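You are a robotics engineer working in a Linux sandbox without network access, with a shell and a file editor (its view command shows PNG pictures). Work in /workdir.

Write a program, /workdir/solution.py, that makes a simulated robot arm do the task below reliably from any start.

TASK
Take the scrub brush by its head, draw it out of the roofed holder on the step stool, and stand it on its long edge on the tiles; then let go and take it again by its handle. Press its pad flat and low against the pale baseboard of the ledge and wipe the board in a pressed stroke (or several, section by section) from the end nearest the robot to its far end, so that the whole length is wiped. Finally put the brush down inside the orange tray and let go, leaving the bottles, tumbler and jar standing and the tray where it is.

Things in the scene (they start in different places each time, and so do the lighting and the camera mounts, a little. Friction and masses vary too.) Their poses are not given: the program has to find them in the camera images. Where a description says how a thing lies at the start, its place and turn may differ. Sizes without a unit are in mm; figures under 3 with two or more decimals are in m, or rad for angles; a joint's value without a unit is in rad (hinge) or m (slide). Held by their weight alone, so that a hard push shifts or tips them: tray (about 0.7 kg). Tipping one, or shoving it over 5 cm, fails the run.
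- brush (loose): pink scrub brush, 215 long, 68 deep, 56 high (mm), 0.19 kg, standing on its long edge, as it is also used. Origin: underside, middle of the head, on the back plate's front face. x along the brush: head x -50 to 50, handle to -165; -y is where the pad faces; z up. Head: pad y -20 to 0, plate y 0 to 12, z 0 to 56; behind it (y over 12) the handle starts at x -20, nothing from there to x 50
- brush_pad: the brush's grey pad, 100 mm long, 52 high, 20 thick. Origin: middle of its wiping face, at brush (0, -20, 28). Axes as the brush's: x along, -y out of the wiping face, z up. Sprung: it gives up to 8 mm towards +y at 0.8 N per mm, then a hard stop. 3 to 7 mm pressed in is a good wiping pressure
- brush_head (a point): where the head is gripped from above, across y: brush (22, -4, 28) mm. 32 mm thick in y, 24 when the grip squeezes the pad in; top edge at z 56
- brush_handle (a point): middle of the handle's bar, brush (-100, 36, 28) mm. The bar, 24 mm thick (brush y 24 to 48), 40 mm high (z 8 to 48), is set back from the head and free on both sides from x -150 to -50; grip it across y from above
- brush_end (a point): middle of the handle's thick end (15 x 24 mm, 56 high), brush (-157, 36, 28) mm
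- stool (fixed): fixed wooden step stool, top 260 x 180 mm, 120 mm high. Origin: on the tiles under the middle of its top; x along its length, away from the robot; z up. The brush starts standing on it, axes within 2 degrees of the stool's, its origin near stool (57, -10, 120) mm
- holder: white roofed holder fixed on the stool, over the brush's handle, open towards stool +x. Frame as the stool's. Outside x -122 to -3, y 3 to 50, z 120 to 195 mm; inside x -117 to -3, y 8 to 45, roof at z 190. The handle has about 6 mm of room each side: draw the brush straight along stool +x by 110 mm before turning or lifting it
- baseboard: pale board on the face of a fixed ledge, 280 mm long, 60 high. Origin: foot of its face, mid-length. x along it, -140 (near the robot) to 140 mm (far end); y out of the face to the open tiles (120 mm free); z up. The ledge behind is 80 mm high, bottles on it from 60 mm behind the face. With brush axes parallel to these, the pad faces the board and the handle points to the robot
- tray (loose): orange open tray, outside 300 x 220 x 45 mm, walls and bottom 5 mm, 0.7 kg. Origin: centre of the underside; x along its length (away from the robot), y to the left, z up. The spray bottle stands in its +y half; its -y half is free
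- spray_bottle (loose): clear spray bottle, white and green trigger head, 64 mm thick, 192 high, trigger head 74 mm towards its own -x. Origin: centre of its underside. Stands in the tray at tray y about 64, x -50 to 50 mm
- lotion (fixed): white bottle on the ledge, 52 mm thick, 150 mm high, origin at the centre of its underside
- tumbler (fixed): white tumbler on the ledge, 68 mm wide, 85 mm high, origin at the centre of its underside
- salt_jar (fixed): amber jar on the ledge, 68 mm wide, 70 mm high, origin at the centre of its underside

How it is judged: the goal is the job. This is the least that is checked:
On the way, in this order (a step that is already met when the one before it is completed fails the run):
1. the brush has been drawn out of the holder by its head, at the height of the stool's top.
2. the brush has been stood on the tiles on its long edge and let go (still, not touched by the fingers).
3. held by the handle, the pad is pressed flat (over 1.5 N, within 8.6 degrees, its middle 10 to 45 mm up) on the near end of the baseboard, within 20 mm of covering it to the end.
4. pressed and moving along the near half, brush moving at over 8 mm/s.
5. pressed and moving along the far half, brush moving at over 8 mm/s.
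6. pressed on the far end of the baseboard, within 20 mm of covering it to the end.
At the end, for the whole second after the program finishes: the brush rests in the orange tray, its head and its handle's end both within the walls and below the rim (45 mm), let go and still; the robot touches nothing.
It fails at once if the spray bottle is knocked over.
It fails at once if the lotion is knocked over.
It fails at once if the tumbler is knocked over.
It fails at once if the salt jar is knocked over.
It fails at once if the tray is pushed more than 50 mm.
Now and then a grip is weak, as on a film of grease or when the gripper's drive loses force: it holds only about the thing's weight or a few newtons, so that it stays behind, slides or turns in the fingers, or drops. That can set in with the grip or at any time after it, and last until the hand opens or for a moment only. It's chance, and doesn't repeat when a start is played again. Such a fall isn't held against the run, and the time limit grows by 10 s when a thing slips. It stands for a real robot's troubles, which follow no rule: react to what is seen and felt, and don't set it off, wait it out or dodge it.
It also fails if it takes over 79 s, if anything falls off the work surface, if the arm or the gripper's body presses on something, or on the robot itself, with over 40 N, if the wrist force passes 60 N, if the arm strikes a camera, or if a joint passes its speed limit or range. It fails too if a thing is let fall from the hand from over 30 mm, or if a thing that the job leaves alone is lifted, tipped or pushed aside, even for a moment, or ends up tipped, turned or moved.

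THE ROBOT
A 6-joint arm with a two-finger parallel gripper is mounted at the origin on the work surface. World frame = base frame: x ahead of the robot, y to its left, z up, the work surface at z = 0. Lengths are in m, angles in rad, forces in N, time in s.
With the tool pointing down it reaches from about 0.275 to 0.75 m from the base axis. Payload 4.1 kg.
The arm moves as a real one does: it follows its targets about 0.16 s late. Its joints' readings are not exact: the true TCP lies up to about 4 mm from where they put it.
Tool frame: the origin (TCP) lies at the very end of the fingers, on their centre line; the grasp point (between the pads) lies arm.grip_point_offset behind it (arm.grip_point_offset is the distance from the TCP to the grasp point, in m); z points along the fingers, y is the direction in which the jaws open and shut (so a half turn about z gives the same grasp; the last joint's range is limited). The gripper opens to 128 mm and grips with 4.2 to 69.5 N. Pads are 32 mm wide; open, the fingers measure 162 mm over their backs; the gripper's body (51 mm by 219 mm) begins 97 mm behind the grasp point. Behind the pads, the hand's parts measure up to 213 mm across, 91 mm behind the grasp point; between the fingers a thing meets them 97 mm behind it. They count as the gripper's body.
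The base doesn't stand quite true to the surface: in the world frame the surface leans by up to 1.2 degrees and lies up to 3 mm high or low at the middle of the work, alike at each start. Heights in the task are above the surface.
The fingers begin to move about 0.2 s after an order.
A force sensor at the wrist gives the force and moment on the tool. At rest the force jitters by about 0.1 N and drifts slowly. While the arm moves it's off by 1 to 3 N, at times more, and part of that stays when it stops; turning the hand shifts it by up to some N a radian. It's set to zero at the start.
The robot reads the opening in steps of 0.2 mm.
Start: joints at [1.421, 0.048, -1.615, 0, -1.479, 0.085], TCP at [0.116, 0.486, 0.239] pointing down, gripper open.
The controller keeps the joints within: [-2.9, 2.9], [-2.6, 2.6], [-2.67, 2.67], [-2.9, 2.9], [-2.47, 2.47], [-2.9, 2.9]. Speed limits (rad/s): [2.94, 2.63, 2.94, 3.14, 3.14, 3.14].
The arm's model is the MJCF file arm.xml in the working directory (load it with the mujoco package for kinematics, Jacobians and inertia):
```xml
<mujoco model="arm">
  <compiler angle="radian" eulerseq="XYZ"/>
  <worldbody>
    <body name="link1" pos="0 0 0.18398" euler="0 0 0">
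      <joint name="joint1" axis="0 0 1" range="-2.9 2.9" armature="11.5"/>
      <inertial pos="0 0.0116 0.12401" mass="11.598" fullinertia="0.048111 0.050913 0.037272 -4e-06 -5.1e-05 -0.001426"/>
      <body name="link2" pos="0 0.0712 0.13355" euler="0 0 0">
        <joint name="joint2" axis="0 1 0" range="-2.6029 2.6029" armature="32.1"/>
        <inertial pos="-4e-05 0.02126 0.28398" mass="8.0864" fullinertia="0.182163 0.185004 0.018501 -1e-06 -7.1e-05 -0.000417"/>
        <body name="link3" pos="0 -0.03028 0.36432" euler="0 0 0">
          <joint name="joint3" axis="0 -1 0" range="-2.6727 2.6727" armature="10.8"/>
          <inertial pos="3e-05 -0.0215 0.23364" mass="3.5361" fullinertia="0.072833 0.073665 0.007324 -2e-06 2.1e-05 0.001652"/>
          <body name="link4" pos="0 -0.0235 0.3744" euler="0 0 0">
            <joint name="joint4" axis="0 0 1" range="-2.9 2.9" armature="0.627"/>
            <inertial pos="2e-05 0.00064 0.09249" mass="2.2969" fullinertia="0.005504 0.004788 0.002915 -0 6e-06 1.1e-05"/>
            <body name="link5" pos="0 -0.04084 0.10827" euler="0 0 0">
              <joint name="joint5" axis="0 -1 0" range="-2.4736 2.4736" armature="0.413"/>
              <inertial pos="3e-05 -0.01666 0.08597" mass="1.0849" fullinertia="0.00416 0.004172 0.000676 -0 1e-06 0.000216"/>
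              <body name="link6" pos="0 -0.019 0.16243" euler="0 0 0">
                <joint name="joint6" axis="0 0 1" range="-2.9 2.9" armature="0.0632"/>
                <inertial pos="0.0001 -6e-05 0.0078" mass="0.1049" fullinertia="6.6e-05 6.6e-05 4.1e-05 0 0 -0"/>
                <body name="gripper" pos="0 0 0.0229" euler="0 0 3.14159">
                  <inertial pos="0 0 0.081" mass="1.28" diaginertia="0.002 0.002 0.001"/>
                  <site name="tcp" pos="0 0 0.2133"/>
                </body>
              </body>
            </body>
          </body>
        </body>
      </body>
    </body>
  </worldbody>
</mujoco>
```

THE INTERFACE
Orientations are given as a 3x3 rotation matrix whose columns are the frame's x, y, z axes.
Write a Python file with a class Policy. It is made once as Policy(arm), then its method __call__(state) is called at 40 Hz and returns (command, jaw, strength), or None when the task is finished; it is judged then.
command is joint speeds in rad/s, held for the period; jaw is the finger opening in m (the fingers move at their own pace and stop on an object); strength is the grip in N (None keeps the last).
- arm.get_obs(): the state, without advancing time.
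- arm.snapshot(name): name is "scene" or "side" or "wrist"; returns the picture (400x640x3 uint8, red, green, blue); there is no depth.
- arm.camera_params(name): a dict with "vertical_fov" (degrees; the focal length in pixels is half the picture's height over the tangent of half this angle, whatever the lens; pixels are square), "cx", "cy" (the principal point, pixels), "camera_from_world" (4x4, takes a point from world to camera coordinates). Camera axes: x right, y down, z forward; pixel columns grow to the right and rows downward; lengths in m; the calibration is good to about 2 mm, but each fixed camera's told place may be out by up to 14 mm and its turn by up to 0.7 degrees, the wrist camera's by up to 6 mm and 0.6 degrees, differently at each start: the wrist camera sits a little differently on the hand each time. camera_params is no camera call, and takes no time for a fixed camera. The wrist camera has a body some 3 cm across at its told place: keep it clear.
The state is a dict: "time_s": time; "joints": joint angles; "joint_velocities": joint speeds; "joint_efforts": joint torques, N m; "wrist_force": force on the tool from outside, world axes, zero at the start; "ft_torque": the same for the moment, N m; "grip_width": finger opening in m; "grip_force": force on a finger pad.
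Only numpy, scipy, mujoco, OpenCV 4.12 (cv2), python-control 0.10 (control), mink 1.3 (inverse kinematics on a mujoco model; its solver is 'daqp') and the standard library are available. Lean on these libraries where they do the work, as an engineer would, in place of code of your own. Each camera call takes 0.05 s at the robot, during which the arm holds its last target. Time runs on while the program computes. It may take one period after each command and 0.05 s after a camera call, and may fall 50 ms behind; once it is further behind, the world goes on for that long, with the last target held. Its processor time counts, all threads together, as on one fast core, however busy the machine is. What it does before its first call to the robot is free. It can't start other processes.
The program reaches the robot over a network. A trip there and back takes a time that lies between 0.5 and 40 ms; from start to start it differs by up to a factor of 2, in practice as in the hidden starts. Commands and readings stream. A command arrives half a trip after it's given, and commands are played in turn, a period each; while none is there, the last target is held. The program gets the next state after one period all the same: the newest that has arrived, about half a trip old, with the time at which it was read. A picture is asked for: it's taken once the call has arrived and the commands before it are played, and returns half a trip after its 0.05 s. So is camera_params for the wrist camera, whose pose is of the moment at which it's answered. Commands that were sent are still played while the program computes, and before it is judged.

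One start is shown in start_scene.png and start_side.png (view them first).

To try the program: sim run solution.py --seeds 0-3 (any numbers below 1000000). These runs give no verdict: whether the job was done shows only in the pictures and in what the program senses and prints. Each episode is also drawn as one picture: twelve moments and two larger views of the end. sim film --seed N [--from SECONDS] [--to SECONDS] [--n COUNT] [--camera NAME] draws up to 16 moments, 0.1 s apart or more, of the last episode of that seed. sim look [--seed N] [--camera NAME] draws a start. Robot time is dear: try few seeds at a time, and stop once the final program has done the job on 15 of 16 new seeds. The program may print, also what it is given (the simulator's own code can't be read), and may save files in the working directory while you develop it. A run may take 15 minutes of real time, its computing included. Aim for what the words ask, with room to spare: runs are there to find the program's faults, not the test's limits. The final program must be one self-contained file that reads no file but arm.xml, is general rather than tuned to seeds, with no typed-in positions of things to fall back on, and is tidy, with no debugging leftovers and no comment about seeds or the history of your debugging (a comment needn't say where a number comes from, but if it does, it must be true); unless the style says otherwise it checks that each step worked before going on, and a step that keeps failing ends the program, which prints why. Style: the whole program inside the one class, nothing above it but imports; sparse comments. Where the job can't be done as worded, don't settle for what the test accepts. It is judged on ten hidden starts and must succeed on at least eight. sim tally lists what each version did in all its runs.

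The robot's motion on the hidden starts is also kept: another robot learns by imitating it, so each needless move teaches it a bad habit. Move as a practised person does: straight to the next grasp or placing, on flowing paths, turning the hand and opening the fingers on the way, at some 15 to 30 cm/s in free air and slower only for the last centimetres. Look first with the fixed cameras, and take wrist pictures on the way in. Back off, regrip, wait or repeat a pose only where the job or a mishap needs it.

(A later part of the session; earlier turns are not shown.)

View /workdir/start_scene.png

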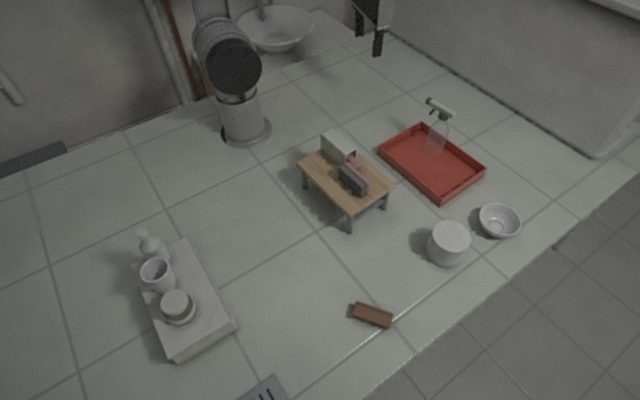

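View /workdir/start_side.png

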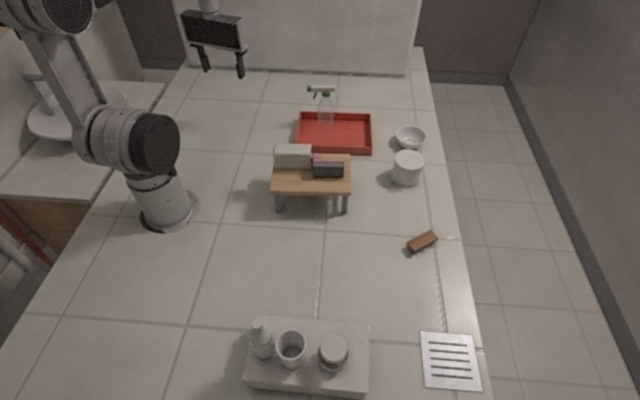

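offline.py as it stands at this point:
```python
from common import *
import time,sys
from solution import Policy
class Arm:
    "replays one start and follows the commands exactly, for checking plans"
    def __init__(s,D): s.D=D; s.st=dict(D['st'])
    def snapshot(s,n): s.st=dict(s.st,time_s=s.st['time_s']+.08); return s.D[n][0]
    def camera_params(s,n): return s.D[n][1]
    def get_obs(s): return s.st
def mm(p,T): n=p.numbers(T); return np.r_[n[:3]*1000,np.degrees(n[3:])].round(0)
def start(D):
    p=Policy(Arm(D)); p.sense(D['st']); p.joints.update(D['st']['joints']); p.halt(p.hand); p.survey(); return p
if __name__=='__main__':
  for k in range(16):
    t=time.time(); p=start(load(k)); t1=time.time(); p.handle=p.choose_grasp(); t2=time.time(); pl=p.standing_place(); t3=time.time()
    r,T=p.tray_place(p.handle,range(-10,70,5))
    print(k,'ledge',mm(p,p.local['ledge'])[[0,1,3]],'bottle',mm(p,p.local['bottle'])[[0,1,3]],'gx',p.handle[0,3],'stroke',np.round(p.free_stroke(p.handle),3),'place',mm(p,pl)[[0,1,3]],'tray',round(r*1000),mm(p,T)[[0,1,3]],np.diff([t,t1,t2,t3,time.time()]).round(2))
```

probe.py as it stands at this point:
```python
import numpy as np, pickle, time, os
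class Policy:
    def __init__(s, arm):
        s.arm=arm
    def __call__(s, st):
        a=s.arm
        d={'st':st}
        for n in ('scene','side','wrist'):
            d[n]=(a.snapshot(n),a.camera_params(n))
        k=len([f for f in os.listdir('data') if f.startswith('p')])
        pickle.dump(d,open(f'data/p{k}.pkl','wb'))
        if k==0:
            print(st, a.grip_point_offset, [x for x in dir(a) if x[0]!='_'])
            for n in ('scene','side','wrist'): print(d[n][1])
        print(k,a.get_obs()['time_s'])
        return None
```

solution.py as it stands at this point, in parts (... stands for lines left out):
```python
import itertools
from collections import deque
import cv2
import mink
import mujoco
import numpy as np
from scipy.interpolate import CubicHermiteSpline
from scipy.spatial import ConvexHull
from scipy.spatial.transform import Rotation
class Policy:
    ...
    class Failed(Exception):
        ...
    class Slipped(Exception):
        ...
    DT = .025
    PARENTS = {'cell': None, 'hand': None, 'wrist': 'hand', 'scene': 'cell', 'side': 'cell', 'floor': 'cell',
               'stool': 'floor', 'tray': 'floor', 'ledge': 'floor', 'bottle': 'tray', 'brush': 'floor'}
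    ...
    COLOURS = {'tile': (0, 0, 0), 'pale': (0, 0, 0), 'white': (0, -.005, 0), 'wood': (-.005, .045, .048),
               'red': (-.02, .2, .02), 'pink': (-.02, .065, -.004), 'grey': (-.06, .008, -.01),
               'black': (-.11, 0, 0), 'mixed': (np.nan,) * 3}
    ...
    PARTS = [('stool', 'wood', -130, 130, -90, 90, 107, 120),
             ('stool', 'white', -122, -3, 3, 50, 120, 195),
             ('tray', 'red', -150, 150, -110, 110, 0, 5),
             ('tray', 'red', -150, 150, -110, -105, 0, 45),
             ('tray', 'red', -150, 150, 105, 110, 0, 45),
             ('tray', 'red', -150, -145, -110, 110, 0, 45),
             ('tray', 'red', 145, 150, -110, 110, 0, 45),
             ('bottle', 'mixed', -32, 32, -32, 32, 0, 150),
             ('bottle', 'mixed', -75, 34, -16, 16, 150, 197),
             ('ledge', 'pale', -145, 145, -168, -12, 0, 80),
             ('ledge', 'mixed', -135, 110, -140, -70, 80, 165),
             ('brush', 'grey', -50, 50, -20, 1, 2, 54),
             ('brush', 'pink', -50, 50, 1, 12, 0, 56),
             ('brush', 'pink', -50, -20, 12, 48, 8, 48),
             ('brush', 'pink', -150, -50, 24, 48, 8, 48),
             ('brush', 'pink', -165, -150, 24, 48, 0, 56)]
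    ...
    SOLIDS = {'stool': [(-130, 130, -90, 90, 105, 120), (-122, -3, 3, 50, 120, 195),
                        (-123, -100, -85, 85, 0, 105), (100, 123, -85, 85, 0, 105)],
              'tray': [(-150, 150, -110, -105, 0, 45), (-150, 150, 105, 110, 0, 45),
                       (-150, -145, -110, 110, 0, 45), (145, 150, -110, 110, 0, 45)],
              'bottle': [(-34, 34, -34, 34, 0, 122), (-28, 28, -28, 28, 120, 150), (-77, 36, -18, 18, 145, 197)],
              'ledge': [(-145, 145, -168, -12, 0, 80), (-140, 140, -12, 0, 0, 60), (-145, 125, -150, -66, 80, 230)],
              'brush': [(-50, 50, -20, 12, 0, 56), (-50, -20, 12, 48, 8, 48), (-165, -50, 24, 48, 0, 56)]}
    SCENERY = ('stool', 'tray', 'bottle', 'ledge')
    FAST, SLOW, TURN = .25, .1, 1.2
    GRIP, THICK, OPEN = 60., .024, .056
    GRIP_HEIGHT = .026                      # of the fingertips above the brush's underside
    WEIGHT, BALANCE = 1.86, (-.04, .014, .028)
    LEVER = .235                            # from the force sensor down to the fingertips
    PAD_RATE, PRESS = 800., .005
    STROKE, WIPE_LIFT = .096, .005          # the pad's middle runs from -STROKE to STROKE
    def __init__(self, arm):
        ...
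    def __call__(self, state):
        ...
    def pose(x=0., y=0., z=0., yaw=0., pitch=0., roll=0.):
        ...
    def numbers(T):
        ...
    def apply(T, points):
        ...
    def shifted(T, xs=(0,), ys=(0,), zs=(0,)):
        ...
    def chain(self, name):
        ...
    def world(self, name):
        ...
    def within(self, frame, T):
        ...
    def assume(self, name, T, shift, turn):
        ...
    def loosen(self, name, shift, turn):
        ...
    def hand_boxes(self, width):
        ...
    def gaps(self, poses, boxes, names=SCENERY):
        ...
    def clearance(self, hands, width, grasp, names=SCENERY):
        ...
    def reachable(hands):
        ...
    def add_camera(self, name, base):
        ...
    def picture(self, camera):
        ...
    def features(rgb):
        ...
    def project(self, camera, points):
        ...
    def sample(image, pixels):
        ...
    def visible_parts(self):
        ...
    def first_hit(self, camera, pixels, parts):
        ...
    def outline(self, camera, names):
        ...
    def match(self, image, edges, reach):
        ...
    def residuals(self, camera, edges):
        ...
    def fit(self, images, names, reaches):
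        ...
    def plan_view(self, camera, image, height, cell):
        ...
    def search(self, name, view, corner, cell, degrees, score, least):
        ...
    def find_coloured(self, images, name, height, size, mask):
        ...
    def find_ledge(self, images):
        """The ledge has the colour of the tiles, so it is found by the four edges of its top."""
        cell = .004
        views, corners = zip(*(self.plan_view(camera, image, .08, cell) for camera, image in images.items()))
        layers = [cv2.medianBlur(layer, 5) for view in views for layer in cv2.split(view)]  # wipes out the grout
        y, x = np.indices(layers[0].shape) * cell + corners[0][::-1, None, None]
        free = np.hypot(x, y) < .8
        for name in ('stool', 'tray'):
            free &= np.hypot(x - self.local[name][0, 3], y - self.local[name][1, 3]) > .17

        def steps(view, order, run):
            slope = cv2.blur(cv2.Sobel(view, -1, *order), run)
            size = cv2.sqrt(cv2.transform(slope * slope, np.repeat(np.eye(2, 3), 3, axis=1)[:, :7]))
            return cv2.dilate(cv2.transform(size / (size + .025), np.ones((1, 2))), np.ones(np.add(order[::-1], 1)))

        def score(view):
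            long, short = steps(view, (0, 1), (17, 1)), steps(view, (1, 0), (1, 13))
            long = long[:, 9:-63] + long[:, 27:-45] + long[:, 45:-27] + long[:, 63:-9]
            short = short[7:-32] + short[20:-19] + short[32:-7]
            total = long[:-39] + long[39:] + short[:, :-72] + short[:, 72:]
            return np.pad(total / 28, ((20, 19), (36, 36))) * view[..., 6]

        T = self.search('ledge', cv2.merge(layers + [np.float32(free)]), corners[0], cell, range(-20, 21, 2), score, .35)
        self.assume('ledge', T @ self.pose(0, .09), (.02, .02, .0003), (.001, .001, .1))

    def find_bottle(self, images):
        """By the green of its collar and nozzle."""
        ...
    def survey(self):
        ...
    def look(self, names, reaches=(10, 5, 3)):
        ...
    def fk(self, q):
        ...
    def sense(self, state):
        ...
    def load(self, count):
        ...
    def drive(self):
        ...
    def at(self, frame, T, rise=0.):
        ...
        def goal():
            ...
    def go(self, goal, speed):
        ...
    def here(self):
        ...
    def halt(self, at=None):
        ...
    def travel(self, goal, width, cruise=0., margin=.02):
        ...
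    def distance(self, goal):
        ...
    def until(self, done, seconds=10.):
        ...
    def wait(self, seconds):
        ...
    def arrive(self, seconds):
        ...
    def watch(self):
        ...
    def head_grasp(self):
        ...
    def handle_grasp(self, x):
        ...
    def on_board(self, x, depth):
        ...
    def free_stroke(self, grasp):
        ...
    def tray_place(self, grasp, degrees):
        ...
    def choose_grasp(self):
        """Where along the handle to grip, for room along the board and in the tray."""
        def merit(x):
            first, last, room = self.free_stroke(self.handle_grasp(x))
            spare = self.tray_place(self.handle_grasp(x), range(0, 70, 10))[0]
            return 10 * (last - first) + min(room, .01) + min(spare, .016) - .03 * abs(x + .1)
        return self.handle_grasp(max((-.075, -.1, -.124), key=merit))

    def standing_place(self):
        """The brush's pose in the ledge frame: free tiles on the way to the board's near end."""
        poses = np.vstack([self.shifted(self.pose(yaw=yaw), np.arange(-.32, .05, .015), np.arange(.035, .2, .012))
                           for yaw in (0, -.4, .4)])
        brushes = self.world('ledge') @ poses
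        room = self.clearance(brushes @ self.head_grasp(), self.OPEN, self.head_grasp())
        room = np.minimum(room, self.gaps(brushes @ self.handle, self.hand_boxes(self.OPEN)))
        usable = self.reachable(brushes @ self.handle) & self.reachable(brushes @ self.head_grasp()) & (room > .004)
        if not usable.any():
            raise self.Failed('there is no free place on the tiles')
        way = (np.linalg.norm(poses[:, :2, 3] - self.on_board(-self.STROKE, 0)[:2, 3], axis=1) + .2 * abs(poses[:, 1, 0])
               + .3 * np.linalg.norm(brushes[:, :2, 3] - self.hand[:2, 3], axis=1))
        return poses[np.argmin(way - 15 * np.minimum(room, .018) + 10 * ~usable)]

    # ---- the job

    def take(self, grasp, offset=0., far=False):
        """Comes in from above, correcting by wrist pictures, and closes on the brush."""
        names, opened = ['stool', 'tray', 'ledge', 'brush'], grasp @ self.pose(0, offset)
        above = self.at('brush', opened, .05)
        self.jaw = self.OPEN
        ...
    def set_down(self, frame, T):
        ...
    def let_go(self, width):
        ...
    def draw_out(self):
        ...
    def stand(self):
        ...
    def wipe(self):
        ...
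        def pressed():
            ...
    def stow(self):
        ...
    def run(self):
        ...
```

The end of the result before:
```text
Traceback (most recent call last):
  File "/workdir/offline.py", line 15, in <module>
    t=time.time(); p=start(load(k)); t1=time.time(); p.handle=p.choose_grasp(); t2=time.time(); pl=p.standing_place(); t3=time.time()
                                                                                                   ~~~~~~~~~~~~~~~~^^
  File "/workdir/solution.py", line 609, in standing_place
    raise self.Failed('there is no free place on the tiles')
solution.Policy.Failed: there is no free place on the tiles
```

```bash
cd /workdir; python - <<'E'
s=open('solution.py').read()
a=s.index('    def standing_place'); b=s.index('    # ---- the job')
s=s[:a]+'''    def standing_place(self):
        """The brush's pose in the ledge frame: the free tiles nearest the board's near end."""
        poses = np.vstack([self.shifted(self.pose(yaw=yaw), np.arange(-.36, .1, .015), np.arange(-.15, .4, .012))
                           for yaw in (0, -.4, .4, -.8, .8, -1.2, 1.2)])
        brushes = self.world('ledge') @ poses
        way = np.linalg.norm(poses[:, :2, 3] - (-self.STROKE, .02), axis=1) + .2 * abs(poses[:, 1, 0])
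        usable = self.reachable(brushes @ self.handle) & self.reachable(brushes @ self.head_grasp())
        order = np.flatnonzero(usable)[np.argsort(way[usable])]
        for batch in np.array_split(order, len(order) // 300 + 1):
            room = np.minimum(self.clearance(brushes[batch] @ self.head_grasp(), self.OPEN, self.head_grasp()),
                              self.gaps(brushes[batch] @ self.handle, self.hand_boxes(self.OPEN)))
            if room.max() > .007:
                return poses[batch[np.argmin(way[batch] - 6 * np.minimum(room, .018) + (room < .007))]]
        raise self.Failed('there is no free place on the tiles')

'''+s[b:]
open('solution.py','w').write(s)
E
OMP_NUM_THREADS=1 python offline.py
```

```text
0 ledge [ 590. -228.   -9.] bottle [-13.  64.   3.] gx -0.124 stroke [0 0 0] place [-270. -102.    0.] tray 15 [ 41. -18.  30.] [0.2  0.03 0.02 0.02]
1 ledge [ 620. -273.    0.] bottle [20. 67. -9.] gx -0.1 stroke [-0.096  0.096  0.037] place [-105.   66.    0.] tray 18 [ 48. -38.  25.] [0.21 0.03 0.01 0.02]
Traceback (most recent call last):
  File "/workdir/offline.py", line 15, in <module>
    t=time.time(); p=start(load(k)); t1=time.time(); p.handle=p.choose_grasp(); t2=time.time(); pl=p.standing_place(); t3=time.time()
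                     ~~~~~^^^^^^^^^
  File "/workdir/offline.py", line 12, in start
    p=Policy(Arm(D)); p.sense(D['st']); p.joints.update(D['st']['joints']); p.halt(p.hand); p.survey(); return p
                                                                                            ~~~~~~~~^^
  File "/workdir/solution.py", line 429, in survey
    raise self.Failed(f'the {name} does not look as it should')
solution.Policy.Failed: the ledge does not look as it should
```

```bash
cd /workdir; cat > t7.py <<'E'
from offline import *
import os
class Q(Policy):
    def search(s,name,view,corner,cell,degrees,score,least):
        T=super().search(name,view,corner,cell,degrees,score,least)
        if name=='ledge':
            found=[]
            for angle in degrees:
                M = cv2.getRotationMatrix2D((view.shape[1] / 2, view.shape[0] / 2), -float(angle), 1)
                S=score(cv2.warpAffine(view, M, view.shape[1::-1], flags=cv2.INTER_LINEAR | cv2.WARP_INVERSE_MAP))
                y,x=np.indices(S.shape); X=(M[0,0]*x+M[0,1]*y+M[0,2])*cell+corner[0]; Y=(M[1,0]*x+M[1,1]*y+M[1,2])*cell+corner[1]
                far=np.hypot(X-T[0,3],Y-T[1,3])>.02; i=(S*far).argmax()
                found.append((S.max(),S.flat[i],(X.flat[i]-T[0,3])*1000,(Y.flat[i]-T[1,3])*1000))
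            s.info=(round(max(found)[0],2),np.round(max(found,key=lambda f:f[1])[1:],2),mm(s,T@s.pose(0,.09))[[0,1,3]])
        return T
    def fit(s,*a):
        s.q=super().fit(*a); return s.q
def loadany(k):
    if isinstance(k,int): return load(k)
    R=pickle.load(open(f'data/{k}.pkl','rb')); D={'st':R['log'][0]['st']}
    for n,t,im in R['raw'][:3]: D[n]=(im,R['params'][n])
    return D
def draw(p,cam,im,names,z=2):
    im=cv2.resize(im,None,fx=z,fy=z,interpolation=cv2.INTER_CUBIC); e=p.outline(cam,names)
    for a in e['at']: cv2.circle(im,tuple(np.int32((a+.5)*z)),1,(0,255,255),-1)
    return im
if __name__=='__main__':
  R=[]
  for k in ([int(a) if a.isdigit() else a for a in sys.argv[1:]] or range(len([f for f in os.listdir('data') if f[0]=='p']))):
    D=loadany(k); p=Q(Arm(D)); p.sense(D['st']); p.joints.update(D['st']['joints']); p.halt(p.hand)
    try: p.survey()
    except Exception as e: print(e)
    print(k,p.info,mm(p,p.local['ledge'])[[0,1,3]],np.round(list(p.q.values()),2))
    R.append(np.hstack([draw(p,n,D[n][0],['stool','tray','ledge','brush'])[200:800,260:920] for n in('scene','side')]))
  cv2.imwrite('m1.png',np.vstack(R[:3])[...,::-1])
E
OMP_NUM_THREADS=1 python t7.py
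```

```text
0 (np.float32(0.73), array([ 0.6 , 37.03, -6.97]), array([ 592., -225.,   -8.])) [ 590. -228.   -9.] [0.92 0.95 1.   0.86]
1 (np.float32(0.74), array([ 0.6, 28. ,  0. ]), array([ 622., -270.,    0.])) [ 620. -273.    0.] [0.91 0.97 1.   0.92]
the ledge does not look as it should
2 (np.float32(0.6), array([   0.59,   16.55, -528.32]), array([554., 257., -14.])) [557. 249. -13.] [0.99 0.99 0.26 0.92]
3 (np.float32(0.7), array([  0.59,  18.99, 551.31]), array([ 582., -334.,    0.])) [ 577. -334.    0.] [0.98 0.98 1.   0.93]
4 (np.float32(0.61), array([  0.57, -62.66, 503.82]), array([ 543., -226.,   -4.])) [ 543. -228.   -4.] [0.94 0.99 0.93 0.85]
5 (np.float32(0.6), array([ 0.51, 40.39, -1.31]), array([ 606., -246.,    0.])) [ 602. -249.   -0.] [0.89 0.96 1.   0.91]
6 (np.float32(0.66), array([ 0.57, 33.74,  4.79]), array([ 570., -308.,    6.])) [ 564. -311.    6.] [0.92 0.88 1.   0.89]
7 (np.float32(0.7), array([ 0.6 , 36.19,  1.48]), array([ 597., -253.,   -4.])) [ 595. -254.   -4.] [0.92 0.99 1.   0.83]
8 (np.float32(0.57), array([ 0.55, 23.94, -1.67]), array([ 562., -343.,   -4.])) [ 556. -346.   -4.] [0.98 0.96 1.   0.95]
9 (np.float32(0.56), array([  0.53, 159.42, 531.96]), array([ 525., -314.,   -6.])) [ 526. -318.   -7.] [0.9  0.97 1.   0.8 ]
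10 (np.float32(0.7), array([ 0.56, 45.6 , -3.58]), array([ 499., -206.,   -2.])) [ 499. -212.   -3.] [0.88 0.75 0.93 0.8 ]
11 (np.float32(0.64), array([   0.53, -156.  ,  532.  ]), array([ 566., -266.,    0.])) [ 564. -270.    1.] [0.96 0.98 1.   0.94]
12 (np.float32(0.75), array([ 0.6, 24. ,  4. ]), array([ 570., -234.,    0.])) [ 566. -236.    1.] [0.92 0.98 1.   0.94]
13 (np.float32(0.6), array([  0.58, -34.28, 509.01]), array([ 551., -310.,    6.])) [ 550. -314.    5.] [0.97 1.   0.98 0.87]
14 (np.float32(0.64), array([  0.51,  -5.06, 497.3 ]), array([ 586., -240.,   -6.])) [ 581. -243.   -7.] [0.96 0.93 1.   0.92]
15 (np.float32(0.7), array([ 0.55, 21.31,  4.97]), array([ 532., -208.,    6.])) [ 528. -208.    5.] [0.97 0.99 0.99 0.94]
```

```bash
cd /workdir; sim run probe.py --seeds 16-39 | grep -c ran; python - <<'E'
s=open('solution.py').read()
a=s.index('        layers = [cv2.medianBlur'); b=s.index("        self.assume('ledge'")
s=s[:a]+'''        layers = [cv2.medianBlur(layer, 5) for view in views for layer in cv2.split(view)]  # wipes out the grout
        y, x = np.indices(layers[0].shape) * cell + corners[0][::-1, None, None]
        taken = np.float32(np.hypot(x, y) > .95)
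        for name, length, width in (('stool', .13, .09), ('tray', .15, .11)):
            outline = self.apply(self.local[name], np.array([(1, 1, 0), (-1, 1, 0), (-1, -1, 0), (1, -1, 0)]) * (length, width, 0))
            cv2.fillConvexPoly(taken, np.int32((outline[:, :2] - corners[0]) / cell), 1)
        neutral = cv2.erode(np.float32(np.max([v[..., 1] + v[..., 2] for v in views], axis=0) < .05), np.ones((5, 5)))

        def steps(view, order, run):
            slope = cv2.blur(cv2.Sobel(view, -1, *order), run)
            size = cv2.sqrt(cv2.transform(slope * slope, np.repeat(np.eye(2, 3), 3, axis=1)[:, :8]))
            size = cv2.transform(size / (size + .025), np.ones((1, 2))) * cv2.blur(view[..., 7], run)
            return cv2.dilate(size, np.ones(np.add(order[::-1], 1)))

        def score(view):
            long, short = steps(view, (0, 1), (17, 1)), steps(view, (1, 0), (1, 13))
            long = long[:, 9:-63] + long[:, 27:-45] + long[:, 45:-27] + long[:, 63:-9]
            short = short[7:-32] + short[20:-19] + short[32:-7]
            total = long[:-39] + long[39:] + short[:, :-72] + short[:, 72:]
            return np.pad(total / 28, ((20, 19), (36, 36))) - 10 * cv2.blur(view[..., 6], (73, 39))

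        T = self.search('ledge', cv2.merge(layers + [taken, neutral]), corners[0], cell, range(-20, 21, 2), score, .35)
'''+s[b:]
open('solution.py','w').write(s)
E
OMP_NUM_THREADS=1 python t7.py
```

```text
24
0 (np.float32(0.73), array([ 0.6 , 37.03, -6.97]), array([ 592., -225.,   -8.])) [ 590. -228.   -9.] [0.92 0.95 1.   0.86]
1 (np.float32(0.74), array([ 0.6, 28. ,  0. ]), array([ 622., -270.,    0.])) [ 620. -273.    0.] [0.91 0.97 1.   0.92]
2 (np.float32(0.59), array([ 0.49, 36.22,  0.22]), array([ 558., -270.,   -6.])) [ 556. -272.   -6.] [0.98 0.97 1.   0.89]
3 (np.float32(0.7), array([ 0.56, 36.  ,  4.  ]), array([ 582., -334.,    0.])) [ 577. -334.    0.] [0.98 0.98 1.   0.93]
4 (np.float32(0.61), array([ 0.54, 25.27, -0.86]), array([ 543., -226.,   -4.])) [ 543. -228.   -4.] [0.94 0.99 0.93 0.85]
5 (np.float32(0.6), array([ 0.51, 40.39, -1.31]), array([ 606., -246.,    0.])) [ 602. -249.   -0.] [0.89 0.96 1.   0.91]
6 (np.float32(0.66), array([ 0.57, 33.74,  4.79]), array([ 570., -308.,    6.])) [ 564. -311.    6.] [0.92 0.88 1.   0.89]
7 (np.float32(0.7), array([ 0.6 , 36.19,  1.48]), array([ 597., -253.,   -4.])) [ 595. -254.   -4.] [0.92 0.99 1.   0.83]
8 (np.float32(0.57), array([ 0.55, 23.94, -1.67]), array([ 562., -343.,   -4.])) [ 556. -346.   -4.] [0.98 0.96 1.   0.95]
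9 (np.float32(0.56), array([ 0.48, 23.87, -2.51]), array([ 525., -314.,   -6.])) [ 526. -318.   -7.] [0.9  0.97 1.   0.8 ]
10 (np.float32(0.7), array([ 0.56, 45.6 , -3.58]), array([ 499., -206.,   -2.])) [ 499. -212.   -3.] [0.88 0.75 0.93 0.8 ]
11 (np.float32(0.64), array([ 0.52, 28.  ,  0.  ]), array([ 566., -266.,    0.])) [ 564. -270.    1.] [0.96 0.98 1.   0.94]
12 (np.float32(0.75), array([ 0.6, 24. ,  4. ]), array([ 570., -234.,    0.])) [ 566. -236.    1.] [0.92 0.98 1.   0.94]
13 (np.float32(0.6), array([ 0.49, 23.87,  2.51]), array([ 551., -310.,    6.])) [ 550. -314.    5.] [0.97 1.   0.98 0.87]
14 (np.float32(0.64), array([ 0.51, 27.85, -2.93]), array([ 586., -240.,   -6.])) [ 581. -243.   -7.] [0.96 0.93 1.   0.92]
15 (np.float32(0.7), array([ 0.55, 21.31,  4.97]), array([ 532., -208.,    6.])) [ 528. -208.    5.] [0.97 0.99 0.99 0.94]
16 (np.float32(0.6), array([ 0.54, 24.  ,  0.  ]), array([ 562., -266.,    0.])) [ 561. -272.    2.] [0.89 0.99 0.95 0.93]
17 (np.float32(0.61), array([ 0.52, 24.78,  2.59]), array([ 526., -281.,    4.])) [ 523. -280.    4.] [0.92 1.   1.   0.96]
18 (np.float32(0.67), array([ 0.55, 31.61,  2.59]), array([ 584., -261.,    4.])) [ 582. -264.    4.] [0.92 0.97 1.   0.9 ]
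19 (np.float32(0.67), array([ 0.54, 44.  ,  4.  ]), array([ 574., -226.,    0.])) [ 572. -228.   -1.] [0.96 0.99 1.   0.95]
20 (np.float32(0.69), array([ 0.59, 37.92, -2.95]), array([ 556., -319.,   -4.])) [ 554. -322.   -4.] [0.95 0.95 1.   0.93]
21 (np.float32(0.68), array([ 0.57, 19.85,  4.7 ]), array([ 598., -235.,    2.])) [ 596. -237.    3.] [0.97 0.99 1.   0.89]
22 (np.float32(0.49), array([  0.48,  -1.26, -52.49]), array([ 598., -222.,   -2.])) [ 597. -226.   -3.] [0.59 0.44 0.64 0.46]
23 (np.float32(0.53), array([  0.47,  -7.15, -39.58]), array([ 572., -254.,   -8.])) [ 567. -257.   -8.] [0.87 0.86 1.   0.9 ]
24 (np.float32(0.64), array([ 0.54, 32.71,  0.92]), array([ 550., -238.,    0.])) [ 550. -240.   -1.] [0.92 0.94 0.99 0.95]
25 (np.float32(0.68), array([ 0.53, 21.5 ,  3.41]), array([ 550., -302.,    6.])) [ 543. -308.    7.] [0.93 0.99 1.   0.93]
26 (np.float32(0.68), array([ 0.55, 20.13,  3.3 ]), array([ 544., -288.,   -2.])) [ 540. -289.   -2.] [0.94 0.93 1.   0.92]
27 (np.float32(0.58), array([ 0.5 , 23.94, -1.67]), array([ 570., -227.,   -4.])) [ 567. -230.   -6.] [0.98 0.99 0.99 0.93]
28 (np.float32(0.64), array([ 0.53, 31.75,  4.13]), array([ 580., -251.,    6.])) [ 580. -254.    5.] [0.95 0.99 1.   0.96]
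29 (np.float32(0.69), array([ 0.58, 20.  ,  0.  ]), array([ 618., -226.,    0.])) [ 612. -230.    2.] [0.95 0.9  1.   0.92]
30 (np.float32(0.71), array([ 0.57, 20.  ,  0.  ]), array([ 570., -250.,    0.])) [ 569. -253.    2.] [0.97 0.98 1.   0.93]
31 (np.float32(0.64), array([ 0.55, 40.17,  1.61]), array([ 551., -322.,    8.])) [ 548. -325.    8.] [0.93 0.78 1.   0.91]
32 (np.float32(0.51), array([  0.45,  10.79, -19.41]), array([ 526., -274.,    0.])) [ 524. -278.    1.] [0.88 0.97 0.88 0.9 ]
33 (np.float32(0.62), array([ 0.5 , 40.65, -6.06]), array([ 546., -235.,   -8.])) [ 542. -237.   -8.] [0.89 0.74 1.   0.78]
34 (np.float32(0.69), array([ 0.53, 23.94,  1.67]), array([ 556., -255.,    4.])) [ 553. -255.    3.] [0.91 0.92 1.   0.9 ]
35 (np.float32(0.65), array([ 0.59,  7.08, 26.46]), array([ 590., -237.,   -6.])) [ 589. -242.   -6.] [0.86 0.98 1.   0.85]
36 (np.float32(0.64), array([ 0.5 , 19.99, -0.7 ]), array([ 511., -307.,   -2.])) [ 509. -308.   -2.] [0.97 0.99 1.   0.92]
37 (np.float32(0.66), array([ 0.55, 27.93,  1.95]), array([ 597., -268.,    4.])) [ 597. -275.    3.] [0.74 0.73 1.   0.87]
38 (np.float32(0.69), array([ 0.57, 23.99,  0.84]), array([ 606., -230.,    2.])) [ 602. -231.    3.] [0.97 0.97 0.99 0.95]
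39 (np.float32(0.73), array([ 0.55, 23.63, -3.23]), array([ 578., -272.,   -6.])) [ 577. -275.   -8.] [0.94 0.97 1.   0.93]
```

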